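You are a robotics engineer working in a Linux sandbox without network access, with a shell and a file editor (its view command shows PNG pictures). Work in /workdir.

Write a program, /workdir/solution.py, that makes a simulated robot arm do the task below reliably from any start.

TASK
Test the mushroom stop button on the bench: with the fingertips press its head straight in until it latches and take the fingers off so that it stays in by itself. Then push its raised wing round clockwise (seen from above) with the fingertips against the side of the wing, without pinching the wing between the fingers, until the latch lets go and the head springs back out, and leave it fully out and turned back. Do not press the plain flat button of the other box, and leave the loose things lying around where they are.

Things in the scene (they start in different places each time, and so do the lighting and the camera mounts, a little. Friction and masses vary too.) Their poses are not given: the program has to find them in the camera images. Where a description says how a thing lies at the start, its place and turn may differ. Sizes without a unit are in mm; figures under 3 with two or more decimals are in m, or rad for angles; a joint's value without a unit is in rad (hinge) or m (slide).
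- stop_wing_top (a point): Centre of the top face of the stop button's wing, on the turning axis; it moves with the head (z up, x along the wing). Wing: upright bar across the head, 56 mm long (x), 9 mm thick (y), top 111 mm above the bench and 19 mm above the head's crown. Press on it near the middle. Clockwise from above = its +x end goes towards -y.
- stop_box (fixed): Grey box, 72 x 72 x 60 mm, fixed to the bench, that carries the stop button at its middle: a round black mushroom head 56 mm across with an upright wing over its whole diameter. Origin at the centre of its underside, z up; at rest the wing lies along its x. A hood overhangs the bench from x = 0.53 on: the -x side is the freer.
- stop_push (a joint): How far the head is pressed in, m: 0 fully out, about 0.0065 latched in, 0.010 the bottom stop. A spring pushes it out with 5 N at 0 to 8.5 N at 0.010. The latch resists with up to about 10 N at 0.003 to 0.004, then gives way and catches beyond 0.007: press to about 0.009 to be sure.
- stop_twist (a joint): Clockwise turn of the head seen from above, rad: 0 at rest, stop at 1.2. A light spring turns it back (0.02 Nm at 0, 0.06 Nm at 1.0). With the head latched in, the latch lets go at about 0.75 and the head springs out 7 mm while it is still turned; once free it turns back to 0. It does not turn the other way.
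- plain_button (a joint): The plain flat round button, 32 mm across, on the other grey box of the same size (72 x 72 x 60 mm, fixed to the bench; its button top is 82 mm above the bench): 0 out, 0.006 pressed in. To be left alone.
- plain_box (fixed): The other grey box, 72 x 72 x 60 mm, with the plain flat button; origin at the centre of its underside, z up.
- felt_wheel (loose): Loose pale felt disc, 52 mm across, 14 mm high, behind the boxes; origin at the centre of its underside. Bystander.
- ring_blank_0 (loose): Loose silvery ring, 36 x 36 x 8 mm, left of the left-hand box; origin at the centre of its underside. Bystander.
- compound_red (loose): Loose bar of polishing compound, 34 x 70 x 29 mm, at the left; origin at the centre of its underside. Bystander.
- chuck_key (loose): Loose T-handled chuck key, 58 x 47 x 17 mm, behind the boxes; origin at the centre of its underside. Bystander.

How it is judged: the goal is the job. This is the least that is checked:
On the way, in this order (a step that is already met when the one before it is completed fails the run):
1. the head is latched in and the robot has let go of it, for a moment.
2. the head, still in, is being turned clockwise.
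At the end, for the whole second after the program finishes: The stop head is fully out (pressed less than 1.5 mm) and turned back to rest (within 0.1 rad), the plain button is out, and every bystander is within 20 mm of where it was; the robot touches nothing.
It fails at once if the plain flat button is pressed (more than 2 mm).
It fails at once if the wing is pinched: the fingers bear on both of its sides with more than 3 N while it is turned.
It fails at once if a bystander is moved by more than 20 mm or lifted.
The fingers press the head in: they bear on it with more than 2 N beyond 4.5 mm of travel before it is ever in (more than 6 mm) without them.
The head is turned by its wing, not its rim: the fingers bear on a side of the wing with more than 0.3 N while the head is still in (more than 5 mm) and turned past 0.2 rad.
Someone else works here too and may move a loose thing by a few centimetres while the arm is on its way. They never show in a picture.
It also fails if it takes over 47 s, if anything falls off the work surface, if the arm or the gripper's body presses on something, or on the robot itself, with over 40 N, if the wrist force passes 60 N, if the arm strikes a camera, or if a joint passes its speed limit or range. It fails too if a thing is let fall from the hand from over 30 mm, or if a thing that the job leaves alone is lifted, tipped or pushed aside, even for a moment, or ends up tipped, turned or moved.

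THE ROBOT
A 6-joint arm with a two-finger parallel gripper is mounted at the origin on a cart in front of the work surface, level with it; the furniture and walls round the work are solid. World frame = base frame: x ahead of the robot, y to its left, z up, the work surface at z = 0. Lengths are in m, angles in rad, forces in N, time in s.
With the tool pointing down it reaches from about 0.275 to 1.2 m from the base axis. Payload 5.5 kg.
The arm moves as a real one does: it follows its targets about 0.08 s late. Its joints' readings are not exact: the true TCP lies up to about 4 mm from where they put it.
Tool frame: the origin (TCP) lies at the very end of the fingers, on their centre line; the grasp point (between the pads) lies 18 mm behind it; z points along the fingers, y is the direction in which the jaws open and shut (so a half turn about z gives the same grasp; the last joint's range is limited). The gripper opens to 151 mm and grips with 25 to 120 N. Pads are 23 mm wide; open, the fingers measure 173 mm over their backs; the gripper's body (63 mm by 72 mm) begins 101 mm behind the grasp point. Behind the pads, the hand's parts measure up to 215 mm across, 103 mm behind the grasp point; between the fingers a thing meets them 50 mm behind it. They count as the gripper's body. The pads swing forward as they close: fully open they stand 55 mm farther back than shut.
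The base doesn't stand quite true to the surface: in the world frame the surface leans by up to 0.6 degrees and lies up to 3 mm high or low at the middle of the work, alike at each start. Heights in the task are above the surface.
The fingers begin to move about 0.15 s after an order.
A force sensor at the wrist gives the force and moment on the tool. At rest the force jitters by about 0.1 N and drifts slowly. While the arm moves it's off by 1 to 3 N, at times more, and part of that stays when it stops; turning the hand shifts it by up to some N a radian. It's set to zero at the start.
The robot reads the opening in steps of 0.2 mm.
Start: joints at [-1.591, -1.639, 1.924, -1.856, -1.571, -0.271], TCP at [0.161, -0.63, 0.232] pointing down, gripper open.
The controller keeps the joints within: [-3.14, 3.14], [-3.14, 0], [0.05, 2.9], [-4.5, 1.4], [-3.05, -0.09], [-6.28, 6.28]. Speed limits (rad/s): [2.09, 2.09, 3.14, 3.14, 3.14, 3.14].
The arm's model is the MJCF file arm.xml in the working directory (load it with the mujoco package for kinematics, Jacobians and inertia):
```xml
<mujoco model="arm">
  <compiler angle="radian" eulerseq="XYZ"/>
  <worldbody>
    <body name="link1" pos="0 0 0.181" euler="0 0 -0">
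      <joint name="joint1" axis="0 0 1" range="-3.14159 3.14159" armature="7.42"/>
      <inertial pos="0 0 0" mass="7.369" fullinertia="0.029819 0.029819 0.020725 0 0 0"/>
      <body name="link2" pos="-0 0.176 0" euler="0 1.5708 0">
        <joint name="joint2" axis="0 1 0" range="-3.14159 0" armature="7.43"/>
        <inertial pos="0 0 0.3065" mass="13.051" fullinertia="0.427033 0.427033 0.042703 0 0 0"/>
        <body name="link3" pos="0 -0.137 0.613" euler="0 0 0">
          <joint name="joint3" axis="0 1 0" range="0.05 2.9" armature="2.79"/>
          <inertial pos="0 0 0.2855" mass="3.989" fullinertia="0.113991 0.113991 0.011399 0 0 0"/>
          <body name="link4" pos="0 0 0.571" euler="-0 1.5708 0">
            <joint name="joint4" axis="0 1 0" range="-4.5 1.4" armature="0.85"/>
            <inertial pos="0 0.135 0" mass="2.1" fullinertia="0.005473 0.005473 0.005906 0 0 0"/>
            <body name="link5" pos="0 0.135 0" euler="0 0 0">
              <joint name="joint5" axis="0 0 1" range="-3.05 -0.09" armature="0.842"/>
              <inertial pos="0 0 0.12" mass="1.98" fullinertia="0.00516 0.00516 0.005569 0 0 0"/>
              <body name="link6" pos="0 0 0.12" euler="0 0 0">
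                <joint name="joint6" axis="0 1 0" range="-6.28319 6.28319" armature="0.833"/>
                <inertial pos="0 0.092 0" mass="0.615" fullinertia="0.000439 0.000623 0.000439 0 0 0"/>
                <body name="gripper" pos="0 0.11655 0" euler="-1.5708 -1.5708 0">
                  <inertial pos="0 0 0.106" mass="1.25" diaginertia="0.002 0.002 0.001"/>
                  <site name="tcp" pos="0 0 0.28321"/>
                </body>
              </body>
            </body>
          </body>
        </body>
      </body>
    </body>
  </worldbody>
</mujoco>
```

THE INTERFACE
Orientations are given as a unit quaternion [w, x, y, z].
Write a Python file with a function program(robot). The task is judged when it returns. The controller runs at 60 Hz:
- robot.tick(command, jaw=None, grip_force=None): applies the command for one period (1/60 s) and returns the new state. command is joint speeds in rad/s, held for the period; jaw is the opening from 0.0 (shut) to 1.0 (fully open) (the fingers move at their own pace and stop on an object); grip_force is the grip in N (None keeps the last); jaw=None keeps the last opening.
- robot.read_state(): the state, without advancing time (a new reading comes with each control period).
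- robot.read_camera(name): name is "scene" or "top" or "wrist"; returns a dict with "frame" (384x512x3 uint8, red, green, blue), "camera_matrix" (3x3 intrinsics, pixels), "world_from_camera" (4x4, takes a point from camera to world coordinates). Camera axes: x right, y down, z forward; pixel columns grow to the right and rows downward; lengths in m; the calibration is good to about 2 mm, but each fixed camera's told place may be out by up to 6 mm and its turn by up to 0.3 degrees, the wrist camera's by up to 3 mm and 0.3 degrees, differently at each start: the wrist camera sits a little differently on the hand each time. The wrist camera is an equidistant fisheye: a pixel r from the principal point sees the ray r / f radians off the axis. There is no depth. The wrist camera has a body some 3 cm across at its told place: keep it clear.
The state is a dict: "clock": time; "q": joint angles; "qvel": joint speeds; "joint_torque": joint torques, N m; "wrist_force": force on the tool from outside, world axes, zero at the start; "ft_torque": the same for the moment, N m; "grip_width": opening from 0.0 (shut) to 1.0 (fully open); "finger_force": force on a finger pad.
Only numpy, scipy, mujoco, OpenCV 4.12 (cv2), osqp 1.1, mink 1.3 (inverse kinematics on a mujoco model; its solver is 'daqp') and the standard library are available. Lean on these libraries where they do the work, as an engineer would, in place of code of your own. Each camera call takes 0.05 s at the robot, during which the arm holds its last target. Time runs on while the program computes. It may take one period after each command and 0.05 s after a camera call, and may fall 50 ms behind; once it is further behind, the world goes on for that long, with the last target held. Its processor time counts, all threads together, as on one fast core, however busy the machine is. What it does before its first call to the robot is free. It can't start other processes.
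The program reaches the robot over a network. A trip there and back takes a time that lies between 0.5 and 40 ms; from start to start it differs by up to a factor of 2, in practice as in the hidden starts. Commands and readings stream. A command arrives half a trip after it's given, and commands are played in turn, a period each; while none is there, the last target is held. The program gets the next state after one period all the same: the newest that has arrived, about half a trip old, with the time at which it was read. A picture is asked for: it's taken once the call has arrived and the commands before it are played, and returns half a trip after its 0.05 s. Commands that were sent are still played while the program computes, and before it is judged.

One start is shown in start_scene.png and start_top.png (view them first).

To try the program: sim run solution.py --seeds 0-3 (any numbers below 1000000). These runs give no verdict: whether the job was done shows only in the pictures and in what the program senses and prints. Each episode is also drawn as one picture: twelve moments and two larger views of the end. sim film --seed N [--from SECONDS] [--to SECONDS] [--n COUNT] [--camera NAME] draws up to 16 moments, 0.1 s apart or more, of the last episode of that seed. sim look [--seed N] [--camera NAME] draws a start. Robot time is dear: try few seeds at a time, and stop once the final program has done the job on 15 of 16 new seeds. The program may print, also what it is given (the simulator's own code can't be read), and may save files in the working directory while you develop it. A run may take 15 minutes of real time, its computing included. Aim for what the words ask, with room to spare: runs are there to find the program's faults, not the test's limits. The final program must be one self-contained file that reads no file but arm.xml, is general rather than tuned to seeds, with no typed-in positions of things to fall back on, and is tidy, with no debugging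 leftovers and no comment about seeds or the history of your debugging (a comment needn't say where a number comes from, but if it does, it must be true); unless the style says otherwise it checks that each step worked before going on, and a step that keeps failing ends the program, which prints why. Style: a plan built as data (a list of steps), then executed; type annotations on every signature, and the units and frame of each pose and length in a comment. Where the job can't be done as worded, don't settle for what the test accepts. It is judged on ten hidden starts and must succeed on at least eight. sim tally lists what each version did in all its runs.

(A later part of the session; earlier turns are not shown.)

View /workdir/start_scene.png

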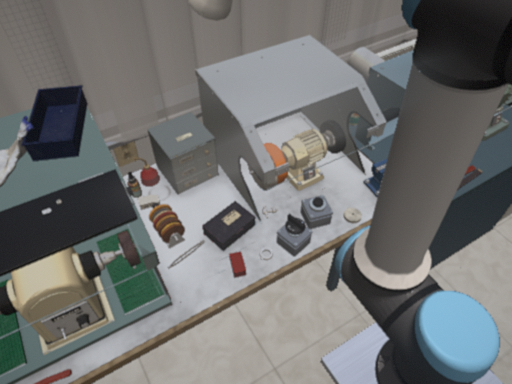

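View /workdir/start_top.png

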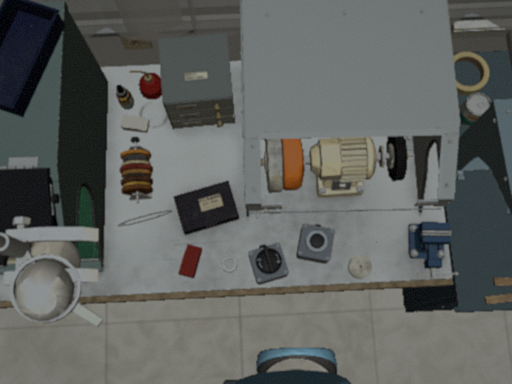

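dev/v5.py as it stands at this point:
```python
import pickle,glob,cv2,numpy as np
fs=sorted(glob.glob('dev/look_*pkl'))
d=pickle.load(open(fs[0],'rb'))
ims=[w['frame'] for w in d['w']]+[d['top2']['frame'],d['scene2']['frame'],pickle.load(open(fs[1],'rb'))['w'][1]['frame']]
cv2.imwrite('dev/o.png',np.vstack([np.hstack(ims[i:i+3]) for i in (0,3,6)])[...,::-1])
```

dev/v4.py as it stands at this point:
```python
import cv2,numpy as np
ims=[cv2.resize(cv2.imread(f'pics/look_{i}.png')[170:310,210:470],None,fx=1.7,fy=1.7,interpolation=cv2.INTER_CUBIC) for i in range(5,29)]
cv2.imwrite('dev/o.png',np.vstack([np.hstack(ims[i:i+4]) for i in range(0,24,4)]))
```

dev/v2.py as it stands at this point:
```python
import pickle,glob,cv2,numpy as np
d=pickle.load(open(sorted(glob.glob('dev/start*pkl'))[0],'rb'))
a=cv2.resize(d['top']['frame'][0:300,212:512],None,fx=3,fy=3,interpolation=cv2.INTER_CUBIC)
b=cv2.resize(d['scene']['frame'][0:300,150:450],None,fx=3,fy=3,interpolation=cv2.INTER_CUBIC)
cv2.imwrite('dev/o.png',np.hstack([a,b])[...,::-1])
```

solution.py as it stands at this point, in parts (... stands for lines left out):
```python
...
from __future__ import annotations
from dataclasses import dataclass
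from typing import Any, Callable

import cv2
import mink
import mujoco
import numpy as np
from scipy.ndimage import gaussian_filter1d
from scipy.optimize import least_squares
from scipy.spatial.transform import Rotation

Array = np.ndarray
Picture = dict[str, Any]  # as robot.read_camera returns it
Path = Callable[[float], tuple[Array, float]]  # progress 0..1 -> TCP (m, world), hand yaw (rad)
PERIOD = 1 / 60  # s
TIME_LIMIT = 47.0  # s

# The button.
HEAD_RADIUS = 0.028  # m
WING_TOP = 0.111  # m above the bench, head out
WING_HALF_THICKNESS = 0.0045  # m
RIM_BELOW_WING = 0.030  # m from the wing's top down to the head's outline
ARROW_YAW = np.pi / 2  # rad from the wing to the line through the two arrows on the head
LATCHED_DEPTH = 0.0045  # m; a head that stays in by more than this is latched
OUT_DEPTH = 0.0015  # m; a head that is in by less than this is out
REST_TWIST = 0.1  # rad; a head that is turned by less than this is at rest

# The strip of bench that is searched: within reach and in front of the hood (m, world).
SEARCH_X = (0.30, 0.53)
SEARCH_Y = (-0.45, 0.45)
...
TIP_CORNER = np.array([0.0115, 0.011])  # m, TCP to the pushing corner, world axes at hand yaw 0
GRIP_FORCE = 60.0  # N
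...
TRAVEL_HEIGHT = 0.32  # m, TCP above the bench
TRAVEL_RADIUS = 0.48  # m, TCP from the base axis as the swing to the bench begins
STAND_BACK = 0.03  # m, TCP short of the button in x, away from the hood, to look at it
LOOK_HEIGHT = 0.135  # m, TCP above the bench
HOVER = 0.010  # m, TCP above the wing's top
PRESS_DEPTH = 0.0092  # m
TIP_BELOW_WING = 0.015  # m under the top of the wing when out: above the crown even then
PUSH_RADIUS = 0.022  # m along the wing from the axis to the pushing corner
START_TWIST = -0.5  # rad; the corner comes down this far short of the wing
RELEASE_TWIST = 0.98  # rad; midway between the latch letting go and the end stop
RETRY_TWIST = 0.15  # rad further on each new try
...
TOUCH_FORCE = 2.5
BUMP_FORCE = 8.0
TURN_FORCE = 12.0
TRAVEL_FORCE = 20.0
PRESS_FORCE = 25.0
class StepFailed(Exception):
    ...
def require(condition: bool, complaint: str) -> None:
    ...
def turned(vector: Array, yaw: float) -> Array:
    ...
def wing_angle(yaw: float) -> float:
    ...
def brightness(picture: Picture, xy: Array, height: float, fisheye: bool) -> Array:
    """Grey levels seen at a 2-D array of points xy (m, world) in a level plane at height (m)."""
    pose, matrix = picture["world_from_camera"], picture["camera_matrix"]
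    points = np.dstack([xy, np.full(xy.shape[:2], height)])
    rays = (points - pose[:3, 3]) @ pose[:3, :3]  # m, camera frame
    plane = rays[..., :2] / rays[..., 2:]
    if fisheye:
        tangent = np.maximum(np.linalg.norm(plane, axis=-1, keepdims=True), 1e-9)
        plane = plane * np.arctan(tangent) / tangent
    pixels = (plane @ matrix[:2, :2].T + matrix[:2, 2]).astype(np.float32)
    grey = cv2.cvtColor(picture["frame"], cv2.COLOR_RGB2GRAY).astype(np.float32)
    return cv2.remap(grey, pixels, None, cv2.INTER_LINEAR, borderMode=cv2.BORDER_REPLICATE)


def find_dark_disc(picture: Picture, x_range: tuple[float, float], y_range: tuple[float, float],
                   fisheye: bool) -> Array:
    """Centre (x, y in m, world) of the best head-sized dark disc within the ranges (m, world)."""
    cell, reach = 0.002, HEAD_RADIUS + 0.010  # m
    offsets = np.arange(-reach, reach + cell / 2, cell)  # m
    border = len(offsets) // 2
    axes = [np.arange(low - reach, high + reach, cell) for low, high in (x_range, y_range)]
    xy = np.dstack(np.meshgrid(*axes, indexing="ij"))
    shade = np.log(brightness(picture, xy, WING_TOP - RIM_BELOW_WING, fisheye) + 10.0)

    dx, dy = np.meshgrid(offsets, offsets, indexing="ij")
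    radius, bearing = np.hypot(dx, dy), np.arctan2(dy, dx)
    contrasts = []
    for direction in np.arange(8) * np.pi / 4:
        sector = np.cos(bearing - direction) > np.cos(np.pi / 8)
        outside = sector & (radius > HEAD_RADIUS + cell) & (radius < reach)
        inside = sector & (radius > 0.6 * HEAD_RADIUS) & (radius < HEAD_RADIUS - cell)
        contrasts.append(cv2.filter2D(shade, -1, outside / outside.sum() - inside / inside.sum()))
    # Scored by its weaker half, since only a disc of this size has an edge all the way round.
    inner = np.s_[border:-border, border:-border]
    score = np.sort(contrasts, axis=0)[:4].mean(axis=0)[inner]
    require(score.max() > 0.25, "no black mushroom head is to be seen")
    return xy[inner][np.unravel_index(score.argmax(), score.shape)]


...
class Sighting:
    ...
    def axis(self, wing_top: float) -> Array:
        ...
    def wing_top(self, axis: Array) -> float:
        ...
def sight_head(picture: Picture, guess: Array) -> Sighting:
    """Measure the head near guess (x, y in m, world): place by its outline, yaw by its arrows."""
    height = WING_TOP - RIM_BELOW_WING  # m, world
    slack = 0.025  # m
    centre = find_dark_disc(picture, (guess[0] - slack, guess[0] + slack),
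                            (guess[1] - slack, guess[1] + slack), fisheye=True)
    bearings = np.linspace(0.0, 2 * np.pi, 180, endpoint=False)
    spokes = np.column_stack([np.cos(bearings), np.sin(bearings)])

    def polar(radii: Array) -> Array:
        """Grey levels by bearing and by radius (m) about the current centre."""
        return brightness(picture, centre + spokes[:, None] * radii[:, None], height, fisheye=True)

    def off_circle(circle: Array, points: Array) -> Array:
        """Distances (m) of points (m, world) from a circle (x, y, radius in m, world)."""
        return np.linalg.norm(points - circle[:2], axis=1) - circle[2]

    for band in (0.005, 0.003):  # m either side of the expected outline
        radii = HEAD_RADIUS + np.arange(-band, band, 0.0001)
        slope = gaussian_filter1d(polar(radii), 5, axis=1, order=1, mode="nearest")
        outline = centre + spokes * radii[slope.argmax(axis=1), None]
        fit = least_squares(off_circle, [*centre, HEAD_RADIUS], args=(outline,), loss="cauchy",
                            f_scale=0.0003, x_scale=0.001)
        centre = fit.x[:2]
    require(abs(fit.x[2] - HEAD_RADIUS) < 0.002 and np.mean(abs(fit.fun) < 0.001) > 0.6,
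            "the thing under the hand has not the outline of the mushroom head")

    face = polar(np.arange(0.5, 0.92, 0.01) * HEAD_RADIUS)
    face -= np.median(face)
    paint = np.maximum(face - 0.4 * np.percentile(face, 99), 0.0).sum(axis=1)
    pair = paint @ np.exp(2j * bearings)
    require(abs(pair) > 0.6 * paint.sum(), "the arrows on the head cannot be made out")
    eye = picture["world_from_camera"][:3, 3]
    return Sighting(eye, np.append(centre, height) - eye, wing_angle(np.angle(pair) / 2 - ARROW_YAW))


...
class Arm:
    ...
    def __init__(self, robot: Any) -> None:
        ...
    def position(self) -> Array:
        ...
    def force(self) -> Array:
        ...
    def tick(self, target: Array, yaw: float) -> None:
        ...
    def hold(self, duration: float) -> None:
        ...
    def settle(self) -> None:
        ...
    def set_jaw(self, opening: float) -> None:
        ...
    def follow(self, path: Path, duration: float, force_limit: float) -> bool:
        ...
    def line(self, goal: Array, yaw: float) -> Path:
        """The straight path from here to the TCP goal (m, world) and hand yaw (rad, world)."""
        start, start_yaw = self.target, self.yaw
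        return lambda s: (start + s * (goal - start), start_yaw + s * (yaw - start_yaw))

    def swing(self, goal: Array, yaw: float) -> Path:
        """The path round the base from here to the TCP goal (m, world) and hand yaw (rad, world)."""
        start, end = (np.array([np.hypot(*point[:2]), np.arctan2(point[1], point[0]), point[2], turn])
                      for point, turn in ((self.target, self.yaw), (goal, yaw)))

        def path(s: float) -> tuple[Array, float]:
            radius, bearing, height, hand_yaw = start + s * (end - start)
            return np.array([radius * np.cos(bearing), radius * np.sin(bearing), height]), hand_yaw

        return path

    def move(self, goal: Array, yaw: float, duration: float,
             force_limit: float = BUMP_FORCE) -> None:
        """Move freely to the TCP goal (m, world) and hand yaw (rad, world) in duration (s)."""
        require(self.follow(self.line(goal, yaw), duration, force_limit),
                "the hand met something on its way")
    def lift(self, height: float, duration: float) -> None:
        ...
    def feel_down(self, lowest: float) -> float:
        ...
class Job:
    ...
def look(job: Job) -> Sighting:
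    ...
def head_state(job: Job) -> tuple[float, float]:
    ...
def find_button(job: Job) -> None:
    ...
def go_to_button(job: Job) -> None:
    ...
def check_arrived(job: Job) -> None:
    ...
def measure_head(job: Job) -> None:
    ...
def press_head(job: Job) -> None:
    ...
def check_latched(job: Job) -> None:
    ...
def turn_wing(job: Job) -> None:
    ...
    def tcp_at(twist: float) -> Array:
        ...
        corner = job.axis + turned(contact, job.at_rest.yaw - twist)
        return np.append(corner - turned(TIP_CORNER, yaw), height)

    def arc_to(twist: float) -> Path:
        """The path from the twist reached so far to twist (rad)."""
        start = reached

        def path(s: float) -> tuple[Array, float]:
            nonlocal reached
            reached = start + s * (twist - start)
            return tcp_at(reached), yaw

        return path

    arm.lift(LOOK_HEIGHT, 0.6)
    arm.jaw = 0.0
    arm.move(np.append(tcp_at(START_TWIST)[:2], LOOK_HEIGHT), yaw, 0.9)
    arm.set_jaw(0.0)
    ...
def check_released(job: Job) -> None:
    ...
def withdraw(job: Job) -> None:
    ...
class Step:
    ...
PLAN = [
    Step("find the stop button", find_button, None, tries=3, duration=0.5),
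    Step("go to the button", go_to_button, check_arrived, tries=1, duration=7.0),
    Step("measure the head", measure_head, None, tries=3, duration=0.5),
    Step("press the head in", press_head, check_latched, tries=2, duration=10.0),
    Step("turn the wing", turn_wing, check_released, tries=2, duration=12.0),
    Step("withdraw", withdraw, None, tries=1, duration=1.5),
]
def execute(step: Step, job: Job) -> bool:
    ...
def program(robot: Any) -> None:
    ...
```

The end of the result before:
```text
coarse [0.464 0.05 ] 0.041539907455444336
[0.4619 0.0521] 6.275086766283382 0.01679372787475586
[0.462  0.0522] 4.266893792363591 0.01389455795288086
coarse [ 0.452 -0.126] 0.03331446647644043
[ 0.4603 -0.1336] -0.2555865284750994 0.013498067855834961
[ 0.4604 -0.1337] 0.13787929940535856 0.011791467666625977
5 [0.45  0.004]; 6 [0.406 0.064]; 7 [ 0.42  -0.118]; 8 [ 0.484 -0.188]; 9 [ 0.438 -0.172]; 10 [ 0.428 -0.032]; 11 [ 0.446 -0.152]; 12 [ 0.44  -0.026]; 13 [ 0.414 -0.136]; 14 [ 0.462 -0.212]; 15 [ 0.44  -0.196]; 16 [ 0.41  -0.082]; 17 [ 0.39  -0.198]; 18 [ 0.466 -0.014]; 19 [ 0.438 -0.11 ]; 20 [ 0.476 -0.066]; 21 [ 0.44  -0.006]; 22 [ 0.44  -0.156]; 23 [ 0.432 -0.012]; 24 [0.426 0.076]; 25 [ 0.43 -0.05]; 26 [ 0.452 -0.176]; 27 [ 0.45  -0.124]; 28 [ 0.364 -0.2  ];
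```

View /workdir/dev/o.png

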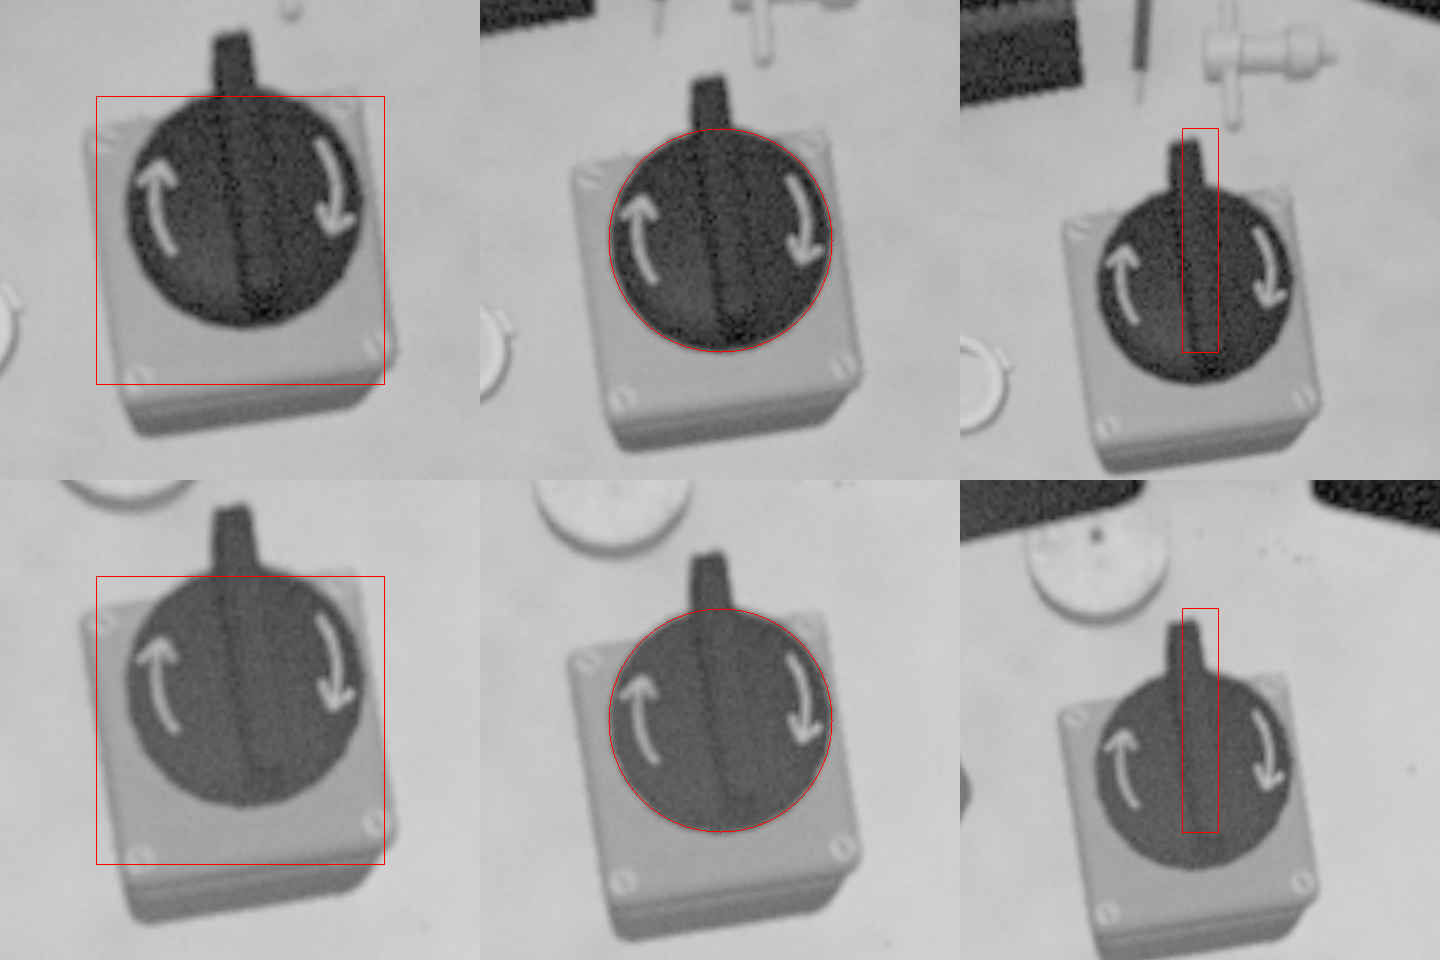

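```bash
cd /workdir; sed -i 's|^ARROW_YAW = np.pi / 2 |ARROW_YAW = 1.42 |' solution.py
cat > dev/mk.sh <<'E'
# builds a logging copy of solution.py
cat solution.py > dev/logged.py
cat >> dev/logged.py <<'X'

_program=program
def program(robot):
    import pickle,time
    log=[];pics=[];jobs=[]
    _tick=Arm.tick
    def tick(s,t,y):
        _tick(s,t,y);log.append(np.r_[s.state['clock'],t,s.position(),s.force(),s.state['ft_torque'],y,s.state['grip_width']])
    Arm.tick=tick
    global sight_head,execute
    _s=sight_head;_e=execute
    def sight_head(p,g): pics.append(p);return _s(p,g)
    def execute(st,j): jobs[:]=[j];return _e(st,j)
    _program(robot);j=jobs[0]
    print('axis',j.axis,'yaw',j.at_rest.yaw,'top',j.wing_top)
    pickle.dump(dict(log=np.array(log),pics=pics,axis=j.axis,yaw=j.at_rest.yaw,top=j.wing_top),open(f'/workdir/dev/run_{time.time_ns()}.pkl','wb'))
X
E
cat > dev/plot.py <<'E'
import pickle,glob,sys,cv2,numpy as np
n=int(sys.argv[1]);rows=[]
def plot(x,ys,xr,yr,title,xt):
    W,H=800,300;im=np.full((H,W,3),255,'u1')
    f=lambda x,y:np.c_[(x-xr[0])/(xr[1]-xr[0])*W,H-(y-yr[0])/(yr[1]-yr[0])*H].astype('i4')
    for v in xt: p=f(v,0)[0];cv2.line(im,(p[0],0),(p[0],H),(220,)*3);cv2.putText(im,f'{v:.1f}',(p[0],H-4),0,.4,0)
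    for v in range(0,int(yr[1]),2 if yr[1]<15 else 5): p=f(0,v)[0];cv2.line(im,(0,p[1]),(W,p[1]),(220,)*3);cv2.putText(im,str(v),(2,p[1]),0,.4,0)
    for y,c in zip(ys,[(200,0,0),(0,0,220),(0,150,0)]): cv2.polylines(im,[f(x,y)],False,c)
    cv2.putText(im,title,(30,15),0,.5,0);return im
for fn in sorted(glob.glob('dev/run_*pkl'))[-n:]:
    d=pickle.load(open(fn,'rb'));L=d['log'];top=d['top']
    side=np.linalg.norm(L[:,4:6]-d['axis'],axis=1)
    k=(side<.008)&(L[:,6]<top+.003);a=plot((top-L[k,6])*1e3,[L[k,9],np.hypot(L[k,7],L[k,8])],(-3,11),(-3,28),'press: Fz, Fxy vs mm',range(-2,11))
    k=(side>.01)&(L[:,6]<top-.0145);y=L[k,13];c=L[k,4:6]+np.c_[np.cos(y)*.0115-np.sin(y)*.011,np.sin(y)*.0115+np.cos(y)*.011]-d['axis']
    tw=(d['yaw']-np.arctan2(-c[:,1],-c[:,0])+np.arctan2(.0045,.022));th=d['yaw']-tw
    b=plot(tw,[-(-np.sin(th)*L[k,7]+np.cos(th)*L[k,8]),L[k,9],np.cos(th)*L[k,7]+np.sin(th)*L[k,8]],(-.55,1.45),(-4,13),f"turn: Fn(blue) Fz(red) Fr(green) vs rad; yaw {d['yaw']:.2f} axis {d['axis'].round(3)}",np.arange(-.4,1.5,.2))
    rows.append(np.hstack([a,b]))
cv2.imwrite('dev/o.png',np.vstack(rows))
E
sh dev/mk.sh; sim run dev/logged.py --seeds 0-1; python dev/plot.py 2
```

View /workdir/dev/o.png

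```text
seed 0: ran (28.43 s)
  peaks (forces smoothed over 0.04 s; joint_speed as a share of its limit): {'wrist_N': 9.11, 'joint_speed': 0.53}
  printed:
     0.0 s: find the stop button
     0.0 s: go to the button
     6.6 s: measure the head
     6.6 s: press the head in
      the head is 6.5 mm in and turned by -0.00 rad
    15.2 s: turn the wing
      the head is -0.0 mm in and turned by 0.01 rad
    25.8 s: withdraw
    Done: the head latched in, was released by its wing and is out and turned back.
    axis [0.46268377 0.05213762] yaw 0.22352274054970112 top 0.109572275295511
seed 1: ran (28.47 s)
  peaks (forces smoothed over 0.04 s; joint_speed as a share of its limit): {'wrist_N': 9.29, 'joint_speed': 0.47}
  printed:
     0.0 s: find the stop button
     0.0 s: go to the button
     6.6 s: measure the head
     6.6 s: press the head in
      the head is 6.4 mm in and turned by 0.02 rad
    15.3 s: turn the wing
      the head is 0.0 mm in and turned by 0.01 rad
    25.8 s: withdraw
    Done: the head latched in, was released by its wing and is out and turned back.
    axis [ 0.46112245 -0.1338192 ] yaw 0.1704863468785014 top 0.10928667091894684
seed 0 drawn, picture: /workdir/pics/film_6_0.png
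seed 1 drawn, picture: /workdir/pics/film_6_1.png
2 run
```

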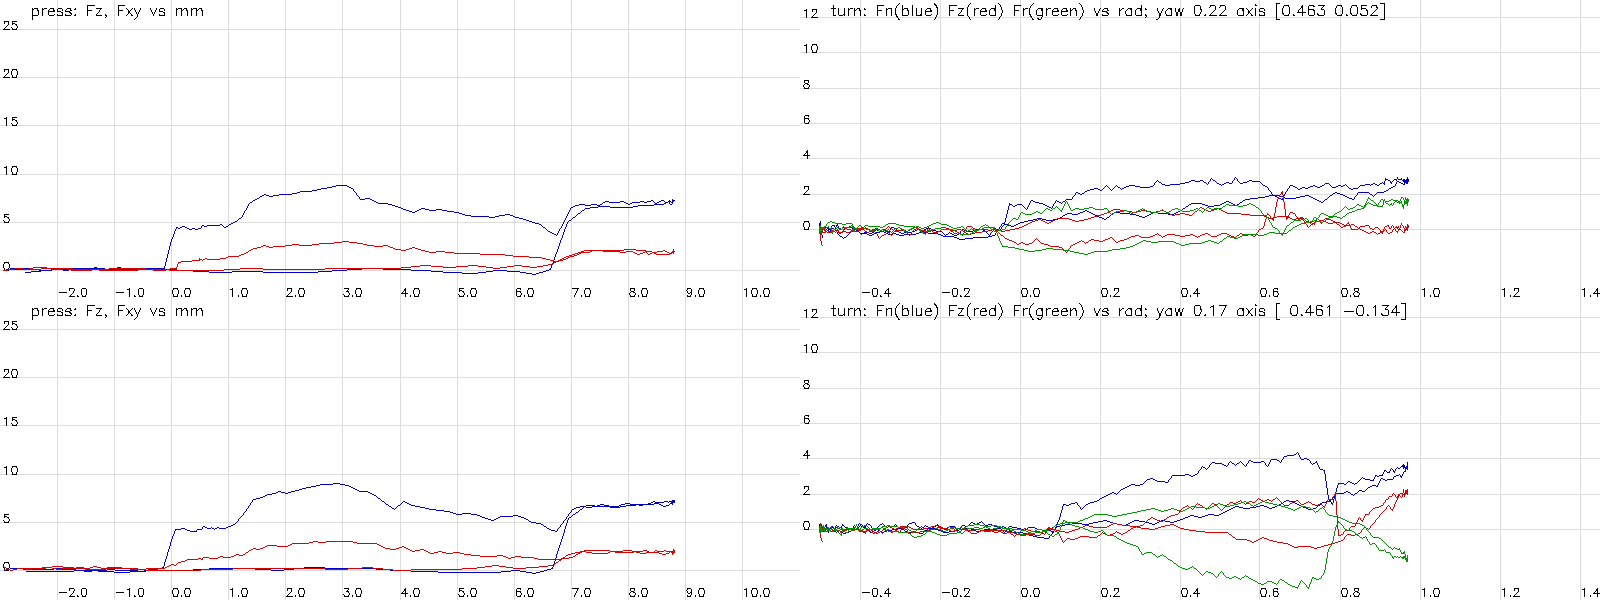

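View /workdir/pics/film_6_1.png

```bash
cd /workdir; sim run dev/logged.py --seeds 21,26,29,33 | grep -v " s: "; python dev/plot.py 4
```

View /workdir/dev/o.png

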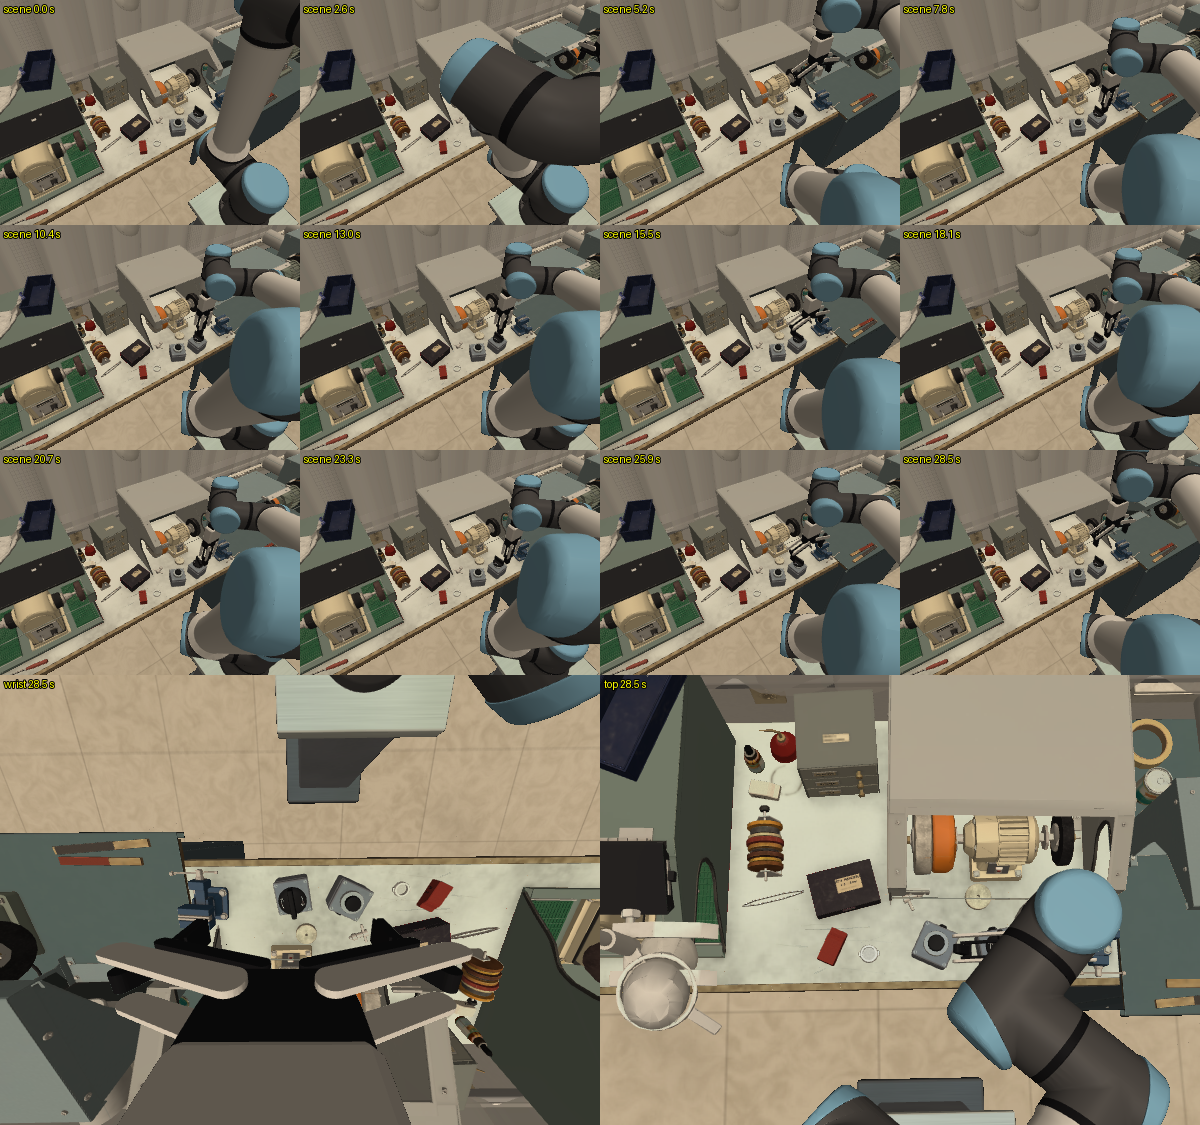

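```text
seed 21: ran (28.42 s)
  peaks (forces smoothed over 0.04 s; joint_speed as a share of its limit): {'wrist_N': 9.22, 'joint_speed': 0.48}
  printed:
      the head is 6.5 mm in and turned by 0.03 rad
      the head is 0.0 mm in and turned by 0.00 rad
    Done: the head latched in, was released by its wing and is out and turned back.
    axis [ 0.45043508 -0.09563137] yaw -0.2160279121333848 top 0.10925683459618435
seed 26: ran (28.54 s)
  peaks (forces smoothed over 0.04 s; joint_speed as a share of its limit): {'wrist_N': 8.96, 'joint_speed': 0.51}
  printed:
      the head is 6.3 mm in and turned by -0.01 rad
      the head is 0.0 mm in and turned by 0.01 rad
    Done: the head latched in, was released by its wing and is out and turned back.
    axis [ 0.47185071 -0.01722146] yaw 0.5752640220014942 top 0.10948305568999306
seed 29: ran (28.46 s)
  peaks (forces smoothed over 0.04 s; joint_speed as a share of its limit): {'wrist_N': 9.53, 'joint_speed': 0.54}
  printed:
      the head is 6.6 mm in and turned by 0.02 rad
      the head is -0.1 mm in and turned by -0.00 rad
    Done: the head latched in, was released by its wing and is out and turned back.
    axis [0.46664486 0.08478171] yaw -0.13197886841541728 top 0.10957387966920645
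seed 33: ran (28.46 s)
  peaks (forces smoothed over 0.04 s; joint_speed as a share of its limit): {'wrist_N': 9.24, 'joint_speed': 0.44}
  printed:
      the head is 6.5 mm in and turned by -0.01 rad
      the head is -0.1 mm in and turned by 0.01 rad
    Done: the head latched in, was released by its wing and is out and turned back.
    axis [ 0.43818071 -0.20710191] yaw -0.09116783457181965 top 0.10901426546396342
seed 21 drawn, picture: /workdir/pics/film_10_21.png
seed 26 drawn, picture: /workdir/pics/film_10_26.png
seed 29 drawn, picture: /workdir/pics/film_10_29.png
seed 33 drawn, picture: /workdir/pics/film_10_33.png
4 run
```

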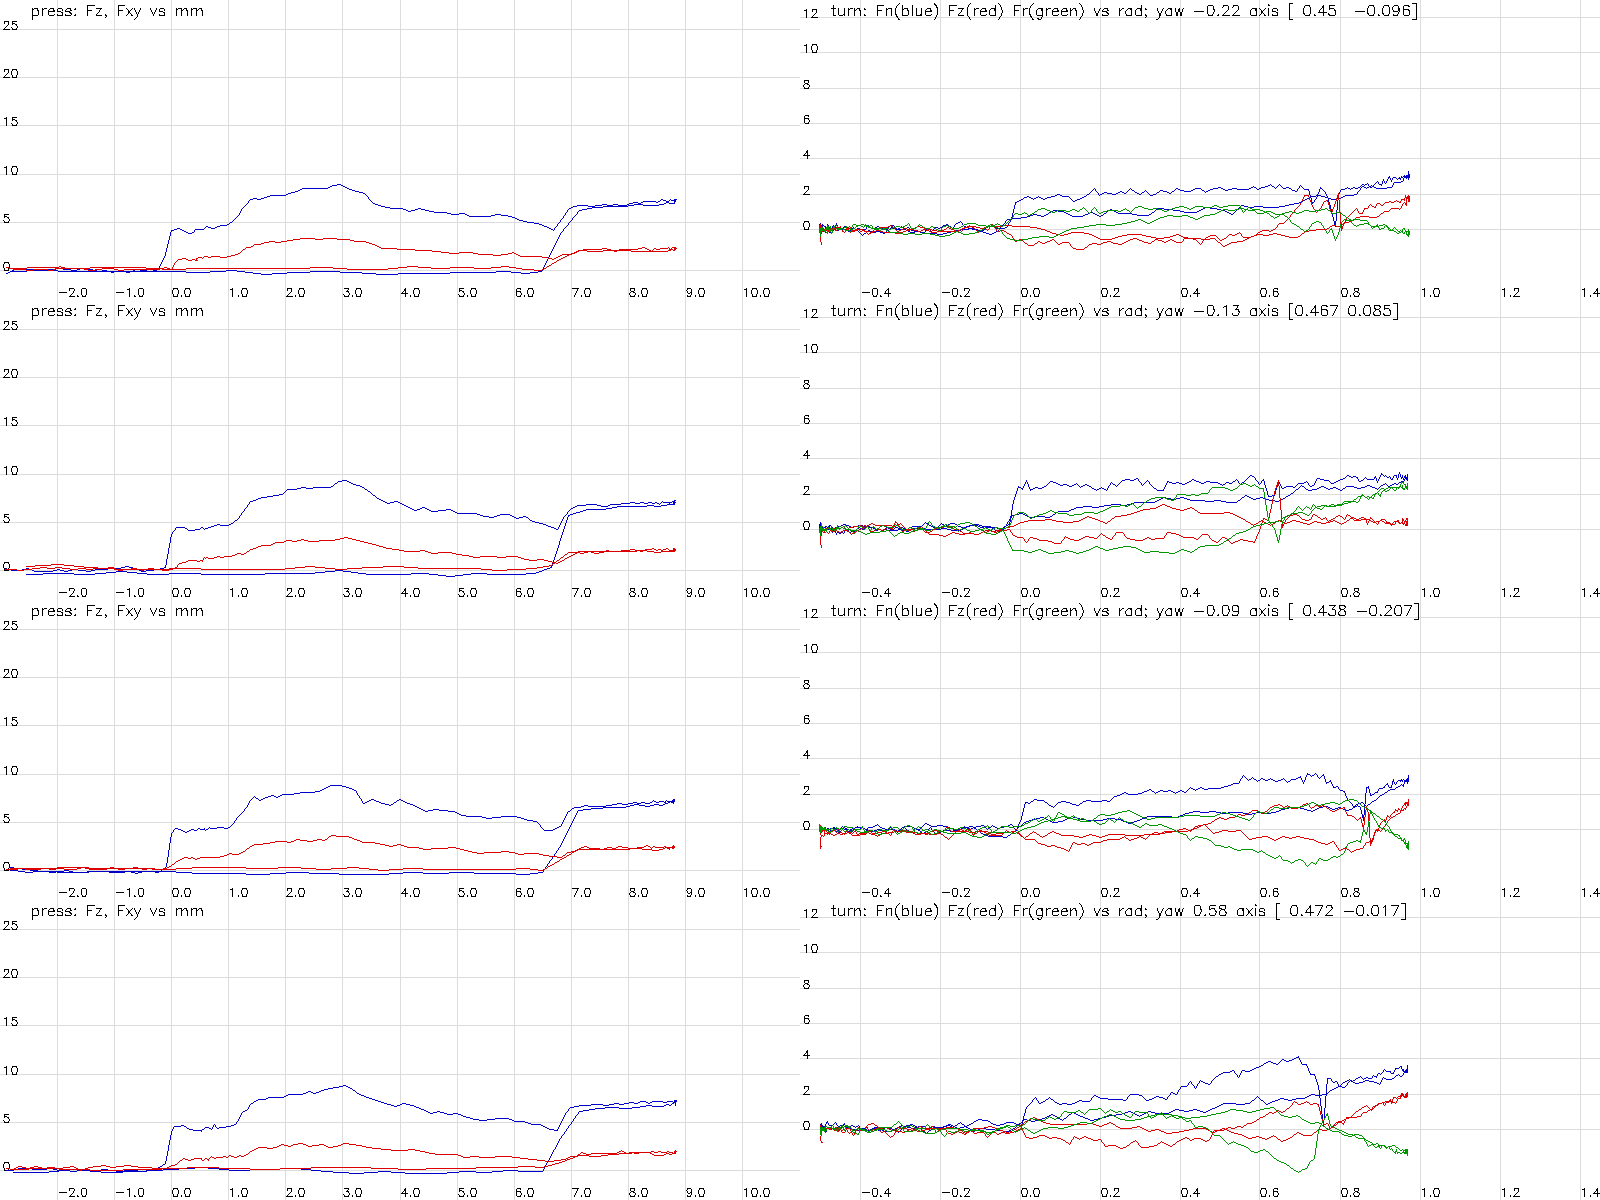

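```bash
cd /workdir; cat > dev/t3.py <<'E'
import sys,inspect,glob,pickle,cv2,numpy as np
src=open('solution.py').read()
src=src.replace('    require(score.max() > 0.25','    i=np.unravel_index(score.argmax(),score.shape);M["s"]=score.max();M["2nd"]=score[np.linalg.norm(xy[inner]-xy[inner][i],axis=-1)>.03].max(initial=-1)\n    require(score.max() > 0.25')
src=src.replace('    eye = picture[','    M.update(r=fit.x[2]*1e3,inl=np.mean(abs(fit.fun)<.001),pair=abs(pair)/paint.sum())\n    eye = picture[')
M={};exec(src)
sh=lambda:{k:round(float(v),2) for k,v in M.items()}
ims=[]
for f in sorted(glob.glob('dev/run_*pkl')):
    d=pickle.load(open(f,'rb'))
    for p in d['pics'][:2]: sight_head(p,d['axis']);print(sh(),end=' ')
    print();ims.append(cv2.resize(d['pics'][0]['frame'][150:270,200:320],None,fx=2.5,fy=2.5,interpolation=cv2.INTER_CUBIC))
cv2.imwrite('dev/o.png',np.hstack(ims[-6:])[...,::-1])
top=pickle.load(open(sorted(glob.glob('dev/look_*pkl'))[1],'rb'))['top']
for i in range(5,29):
    M.clear();find_dark_disc(dict(top,frame=cv2.imread(f'pics/look_{i}.png')[...,::-1].copy()),SEARCH_X,SEARCH_Y,False);print(i+5,sh(),end=';')
st=pickle.load(open(sorted(glob.glob('dev/start*pkl'))[0],'rb'))
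class F:
    def __init__(s): s.q=st['state']['q'].copy();s.qs=[]
    def read_state(s): return dict(st['state'],q=s.q.copy())
    def tick(s,v,**k): s.q+=v/60;s.qs.append(s.q.copy());return s.read_state()
for y in (-.22,.1):
    r=F();j=Job(Arm(r));j.look_from=np.array([.41,y,.135]);go_to_button(j);c=j.arm.measured;ds=[]
    for q in r.qs: c.update(q);ds.append([np.linalg.norm(c.data.xpos-st[n]['world_from_camera'][:3,3],axis=1).min() for n in('scene','top')]+[np.linalg.norm(c.data.xpos[3]+c.data.xmat[3].reshape(3,3)@[0,.21,0]-st['scene']['world_from_camera'][:3,3])])
    print('\nclearance',np.min(ds,0))
E
python dev/t3.py
```

View /workdir/dev/o.png

```text
{'s': 0.97, '2nd': 0.02, 'r': 27.85, 'inl': 0.97, 'pair': 0.81} {'s': 0.99, '2nd': 0.01, 'r': 27.23, 'inl': 0.96, 'pair': 0.82} 
{'s': 0.77, '2nd': 0.06, 'r': 28.01, 'inl': 0.97, 'pair': 0.79} {'s': 0.75, '2nd': 0.06, 'r': 27.29, 'inl': 0.96, 'pair': 0.82} 
{'s': 0.83, '2nd': 0.1, 'r': 27.85, 'inl': 0.96, 'pair': 0.82} {'s': 0.83, '2nd': 0.07, 'r': 27.24, 'inl': 0.97, 'pair': 0.83} 
{'s': 0.98, '2nd': 0.09, 'r': 28.04, 'inl': 0.96, 'pair': 0.81} {'s': 0.98, '2nd': 0.01, 'r': 27.36, 'inl': 0.97, 'pair': 0.82} 
{'s': 1.02, '2nd': 0.07, 'r': 27.67, 'inl': 0.96, 'pair': 0.82} {'s': 1.02, '2nd': 0.02, 'r': 27.03, 'inl': 0.97, 'pair': 0.81} 
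{'s': 0.79, '2nd': 0.04, 'r': 27.99, 'inl': 0.95, 'pair': 0.78} {'s': 0.81, '2nd': 0.04, 'r': 27.37, 'inl': 0.95, 'pair': 0.73} 
10 {'s': 0.59, '2nd': 0.48};11 {'s': 0.84, '2nd': 0.38};12 {'s': 0.84, '2nd': 0.58};13 {'s': 0.63, '2nd': 0.44};14 {'s': 0.85, '2nd': 0.56};15 {'s': 0.43, '2nd': 0.34};16 {'s': 0.82, '2nd': 0.58};17 {'s': 0.6, '2nd': 0.43};18 {'s': 0.94, '2nd': 0.49};19 {'s': 0.93, '2nd': 0.62};20 {'s': 0.53, '2nd': 0.4};21 {'s': 0.72, '2nd': 0.56};22 {'s': 0.86, '2nd': 0.51};23 {'s': 0.83, '2nd': 0.29};24 {'s': 0.69, '2nd': 0.6};25 {'s': 0.58, '2nd': 0.34};26 {'s': 0.47, '2nd': 0.44};27 {'s': 0.89, '2nd': 0.59};28 {'s': 0.75, '2nd': 0.54};29 {'s': 0.76, '2nd': 0.55};30 {'s': 0.75, '2nd': 0.58};31 {'s': 0.84, '2nd': 0.57};32 {'s': 0.92, '2nd': 0.65};33 {'s': 0.95, '2nd': 0.3};
clearance [0.33102689 0.62983407 0.28727745]

clearance [0.32781852 0.62983407 0.2763841 ]
```

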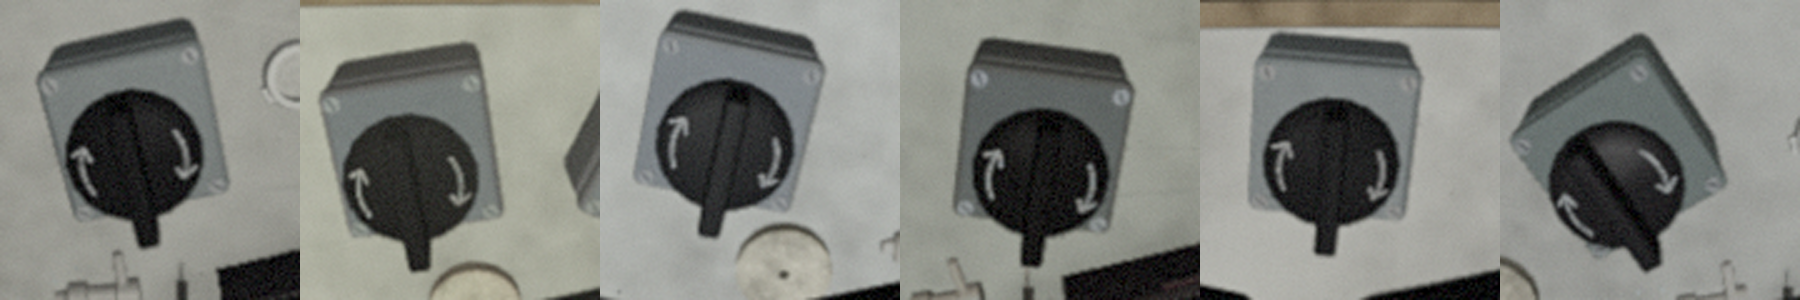

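```bash
cd /workdir; cat > dev/t4.py <<'E'
import sys,glob,pickle,cv2,numpy as np
top=pickle.load(open(sorted(glob.glob('dev/look_*pkl'))[1],'rb'))['top']
src0=open('solution.py').read().replace('    require(score.max() >','    i=np.unravel_index(score.argmax(),score.shape);o=np.where(np.linalg.norm(xy[inner]-xy[inner][i],axis=-1)>.03,score,-9);M.append((score.max(),o.max(),*xy[inner][i],*xy[inner][np.unravel_index(o.argmax(),o.shape)]))\n    require(1 or score.max() >')
np.set_printoptions(precision=2,suppress=True,linewidth=200)
mx=('cv2.cvtColor(picture["frame"], cv2.COLOR_RGB2GRAY)','picture["frame"].max(axis=2)')
for name,reps in [('now',[]),('max',[mx]),('min2',[('[:4].mean','[:2].mean')]),('max+min2',[mx,('[:4].mean','[:2].mean')]),('max+min1',[mx,('[:4].mean','[:1].mean')])]:
    src=src0
    for a,b in reps: src=src.replace(a,b)
    M=[];exec(src)
    for i in range(5,29): find_dark_disc(dict(top,frame=cv2.imread(f'pics/look_{i}.png')[...,::-1].copy()),SEARCH_X,SEARCH_Y,False)
    A=np.array(M)
    if name=='now': print(A);A0=A
    print(name,'same',np.abs(A[:,2:4]-A0[:,2:4]).max(),'min score',A[:,0].min(),'max ratio',np.sort(A[:,1]/A[:,0])[-4:])
E
python dev/t4.py
```

```text
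[[ 0.59  0.48  0.45  0.    0.37 -0.27]
 [ 0.84  0.38  0.41  0.06  0.3  -0.27]
 [ 0.84  0.58  0.42 -0.12  0.33 -0.26]
 [ 0.63  0.44  0.48 -0.19  0.35 -0.28]
 [ 0.85  0.56  0.44 -0.17  0.31 -0.27]
 [ 0.43  0.34  0.43 -0.03  0.3  -0.33]
 [ 0.82  0.58  0.45 -0.15  0.33 -0.27]
 [ 0.6   0.43  0.44 -0.03  0.35 -0.27]
 [ 0.94  0.49  0.41 -0.14  0.31 -0.26]
 [ 0.93  0.62  0.46 -0.21  0.33 -0.26]
 [ 0.53  0.4   0.44 -0.2   0.34 -0.25]
 [ 0.72  0.56  0.41 -0.08  0.32 -0.25]
 [ 0.86  0.51  0.39 -0.2   0.31 -0.27]
 [ 0.83  0.29  0.47 -0.01  0.46 -0.29]
 [ 0.69  0.6   0.44 -0.11  0.34 -0.28]
 [ 0.58  0.34  0.48 -0.07  0.36 -0.26]
 [ 0.47  0.44  0.44 -0.01  0.31 -0.26]
 [ 0.89  0.59  0.44 -0.16  0.35 -0.25]
 [ 0.75  0.54  0.43 -0.01  0.35 -0.27]
 [ 0.76  0.55  0.43  0.08  0.31 -0.27]
 [ 0.75  0.58  0.43 -0.05  0.33 -0.27]
 [ 0.84  0.57  0.45 -0.18  0.36 -0.27]
 [ 0.92  0.65  0.45 -0.12  0.35 -0.27]
 [ 0.95  0.3   0.36 -0.2   0.52  0.1 ]]
now same 0.0 min score 0.43406832218170166 max ratio [0.78 0.81 0.87 0.94]
max same 0.0020000000000000018 min score 0.44949477910995483 max ratio [0.8  0.84 0.85 0.95]
min2 same 0.0040000000000000036 min score 0.39204591512680054 max ratio [0.58 0.59 0.62 0.63]
max+min2 same 0.0040000000000000036 min score 0.4005970358848572 max ratio [0.55 0.58 0.59 0.64]
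max+min1 same 0.006000000000000005 min score 0.37703970074653625 max ratio [0.38 0.4  0.42 0.53]
```

```bash
cd /workdir; python - <<'E'
s=open('solution.py').read()
def rep(a,b):
    global s
    assert s.count(a)==1,a
    s=s.replace(a,b)
rep("Scored by its weaker half, since","Scored by its weakest sector, since")
rep("np.sort(contrasts, axis=0)[:4].mean(axis=0)[inner]","np.min(contrasts, axis=0)[inner]")
rep("score.max() > 0.25","score.max() > 0.15")
rep('''    face = polar(np.arange(0.5, 0.92, 0.01) * HEAD_RADIUS)
    face -= np.median(face)
''','''    face = gaussian_filter1d(polar(np.arange(0.45, 0.92, 0.01) * HEAD_RADIUS), 2, axis=1)
    face = white_tophat(face, size=(1, 35))  # keeps the thin arrows, drops broad highlights
''')
rep("import gaussian_filter1d","import gaussian_filter1d, white_tophat")
rep('''        return lambda s: (start + s * (goal - start), start_yaw + s * (yaw - start_yaw))
''','''
        def path(s: float) -> tuple[Array, float]:
            return start + s * (goal - start), start_yaw + s * (yaw - start_yaw)

        return path
''')
rep("LATCHED_DEPTH = ","LATCHED_DEPTH = ")
open('solution.py','w').write(s)
E
sed -i 's/score.max() > 0.25/score.max() > 0.15/g; s/for p in d\[.pics.\]\[:2\]: sight_head(p,d\[.axis.\]);print(sh(),end=. .)/for p in d["pics"]: s_=sight_head(p,d["axis"]);print(round(M["s"],2),round(M["pair"],2),round(s_.yaw-d["yaw"],3),end=" | ")/' dev/t3.py; python dev/t3.py
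```

```text
0.88 0.81 0.061 | 0.92 0.8 0.037 | 0.89 0.8 0.043 | 
0.7 0.79 0.077 | 0.68 0.81 0.023 | 0.71 0.79 0.067 | 
0.81 0.81 0.098 | 0.82 0.8 0.024 | 0.8 0.81 0.102 | 
0.86 0.84 0.144 | 0.89 0.82 0.088 | 0.89 0.84 0.148 | 
0.92 0.81 0.101 | 0.92 0.79 0.072 | 0.9 0.8 0.081 | 
0.73 0.77 0.009 | 0.71 0.8 -0.056 | 0.73 0.77 0.004 | 
10 {'s': 0.49, '2nd': 0.17};11 {'s': 0.72, '2nd': 0.18};12 {'s': 0.6, '2nd': 0.22};13 {'s': 0.54, '2nd': 0.14};14 {'s': 0.66, '2nd': 0.19};15 {'s': 0.37, '2nd': 0.13};16 {'s': 0.66, '2nd': 0.24};17 {'s': 0.48, '2nd': 0.13};18 {'s': 0.83, '2nd': 0.19};19 {'s': 0.88, '2nd': 0.19};20 {'s': 0.42, '2nd': 0.19};21 {'s': 0.63, '2nd': 0.25};22 {'s': 0.77, '2nd': 0.21};23 {'s': 0.58, '2nd': 0.23};24 {'s': 0.6, '2nd': 0.23};25 {'s': 0.49, '2nd': 0.21};26 {'s': 0.37, '2nd': 0.18};27 {'s': 0.84, '2nd': 0.26};28 {'s': 0.58, '2nd': 0.21};29 {'s': 0.64, '2nd': 0.2};30 {'s': 0.69, '2nd': 0.44};31 {'s': 0.76, '2nd': 0.29};32 {'s': 0.75, '2nd': 0.19};33 {'s': 0.92, '2nd': 0.22};
clearance [0.33102689 0.62983407 0.28727745]

clearance [0.32781852 0.62983407 0.2763841 ]
```

```bash
cd /workdir; cat > dev/t5.py <<'E'
import sys;sys.path.insert(0,'.')
import solution as S,glob,pickle,cv2,numpy as np
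from scipy.ndimage import gaussian_filter,white_tophat
np.set_printoptions(precision=3,suppress=True,linewidth=200)
def boxyaw(p,a,y0):
    g=np.arange(-.06,.06,.0005);o=np.dstack(np.meshgrid(g,g,indexing='ij'));im=S.brightness(p,a+o,.06,True)
    gx=gaussian_filter(im,2,order=(1,0));gy=gaussian_filter(im,2,order=(0,1));z=gx+1j*gy
    w=(o[...,0]+1j*o[...,1])*np.exp(-1j*y0);m=(w.real<-.030)&(w.real>-.046)&(abs(w.imag)<.022)
    return np.angle((z[m]**2).sum())/2
def variants(p,c):
    g=np.arange(-.03,.03,.0005);o=np.dstack(np.meshgrid(g,g,indexing='ij'));w=o[...,0]+1j*o[...,1];r=abs(w)/.028
    im=S.brightness(p,c+o,.081,True);out=[]
    for size,rmax,th in [(0,.92,.4),(0,.92,.25),(15,.92,.4),(15,.92,.25),(21,.92,.25),(21,.9,.3),(21,.94,.3)]:
        m=(r>.5)&(r<rmax)
        f=im-np.median(im[m]) if size==0 else white_tophat(gaussian_filter(im,1),size=size)
        f=f[m]-np.median(f[m]);f=np.maximum(f-th*np.percentile(f,99),0);z=f@np.exp(2j*np.angle(w[m]));out.append((np.angle(z)/2,abs(z)/f.sum()))
    return np.array(out)
E=[];Q=[]
for f in sorted(glob.glob('dev/run_*pkl')):
    d=pickle.load(open(f,'rb'));by=boxyaw(d['pics'][0],d['axis'],d['yaw']);print('box',round(by,3),'first version',round(d['yaw'],3))
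    for p in d['pics']:
        s=S.sight_head(p,d['axis']);v=variants(p,s.axis(.111));E.append((v[:,0]-by)%np.pi);Q.append(v[:,1])
E=np.array(E);print(E);print(E.mean(0),E.std(0),np.min(Q,0))
E
python dev/t5.py
```

```text
box 0.23 first version 0.224
box 0.171 first version 0.17
box -0.215 first version -0.216
box -0.135 first version -0.132
box -0.089 first version -0.091
box 0.692 first version 0.575
[[1.412 1.423 1.41  1.422 1.406 1.404 1.401]
 [1.417 1.426 1.409 1.421 1.418 1.414 1.415]
 [1.403 1.416 1.401 1.415 1.409 1.406 1.404]
 [1.422 1.43  1.437 1.444 1.439 1.438 1.437]
 [1.402 1.412 1.413 1.422 1.415 1.411 1.412]
 [1.415 1.424 1.435 1.441 1.43  1.428 1.428]
 [1.418 1.432 1.437 1.448 1.422 1.418 1.418]
 [1.389 1.41  1.408 1.426 1.397 1.388 1.39 ]
 [1.417 1.43  1.446 1.455 1.421 1.416 1.416]
 [1.42  1.431 1.47  1.472 1.435 1.434 1.431]
 [1.394 1.413 1.456 1.464 1.427 1.422 1.422]
 [1.422 1.432 1.501 1.496 1.447 1.447 1.444]
 [1.416 1.428 1.454 1.461 1.435 1.431 1.431]
 [1.423 1.435 1.455 1.462 1.445 1.441 1.442]
 [1.406 1.42  1.428 1.44  1.414 1.409 1.409]
 [1.303 1.384 1.272 1.288 1.267 1.258 1.261]
 [1.31  1.397 1.256 1.276 1.271 1.264 1.265]
 [1.297 1.377 1.258 1.277 1.264 1.256 1.258]]
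[1.394 1.418 1.408 1.418 1.398 1.394 1.394] [0.042 0.016 0.07  0.065 0.06  0.062 0.061] [0.738 0.608 0.784 0.781 0.783 0.785 0.785]
```

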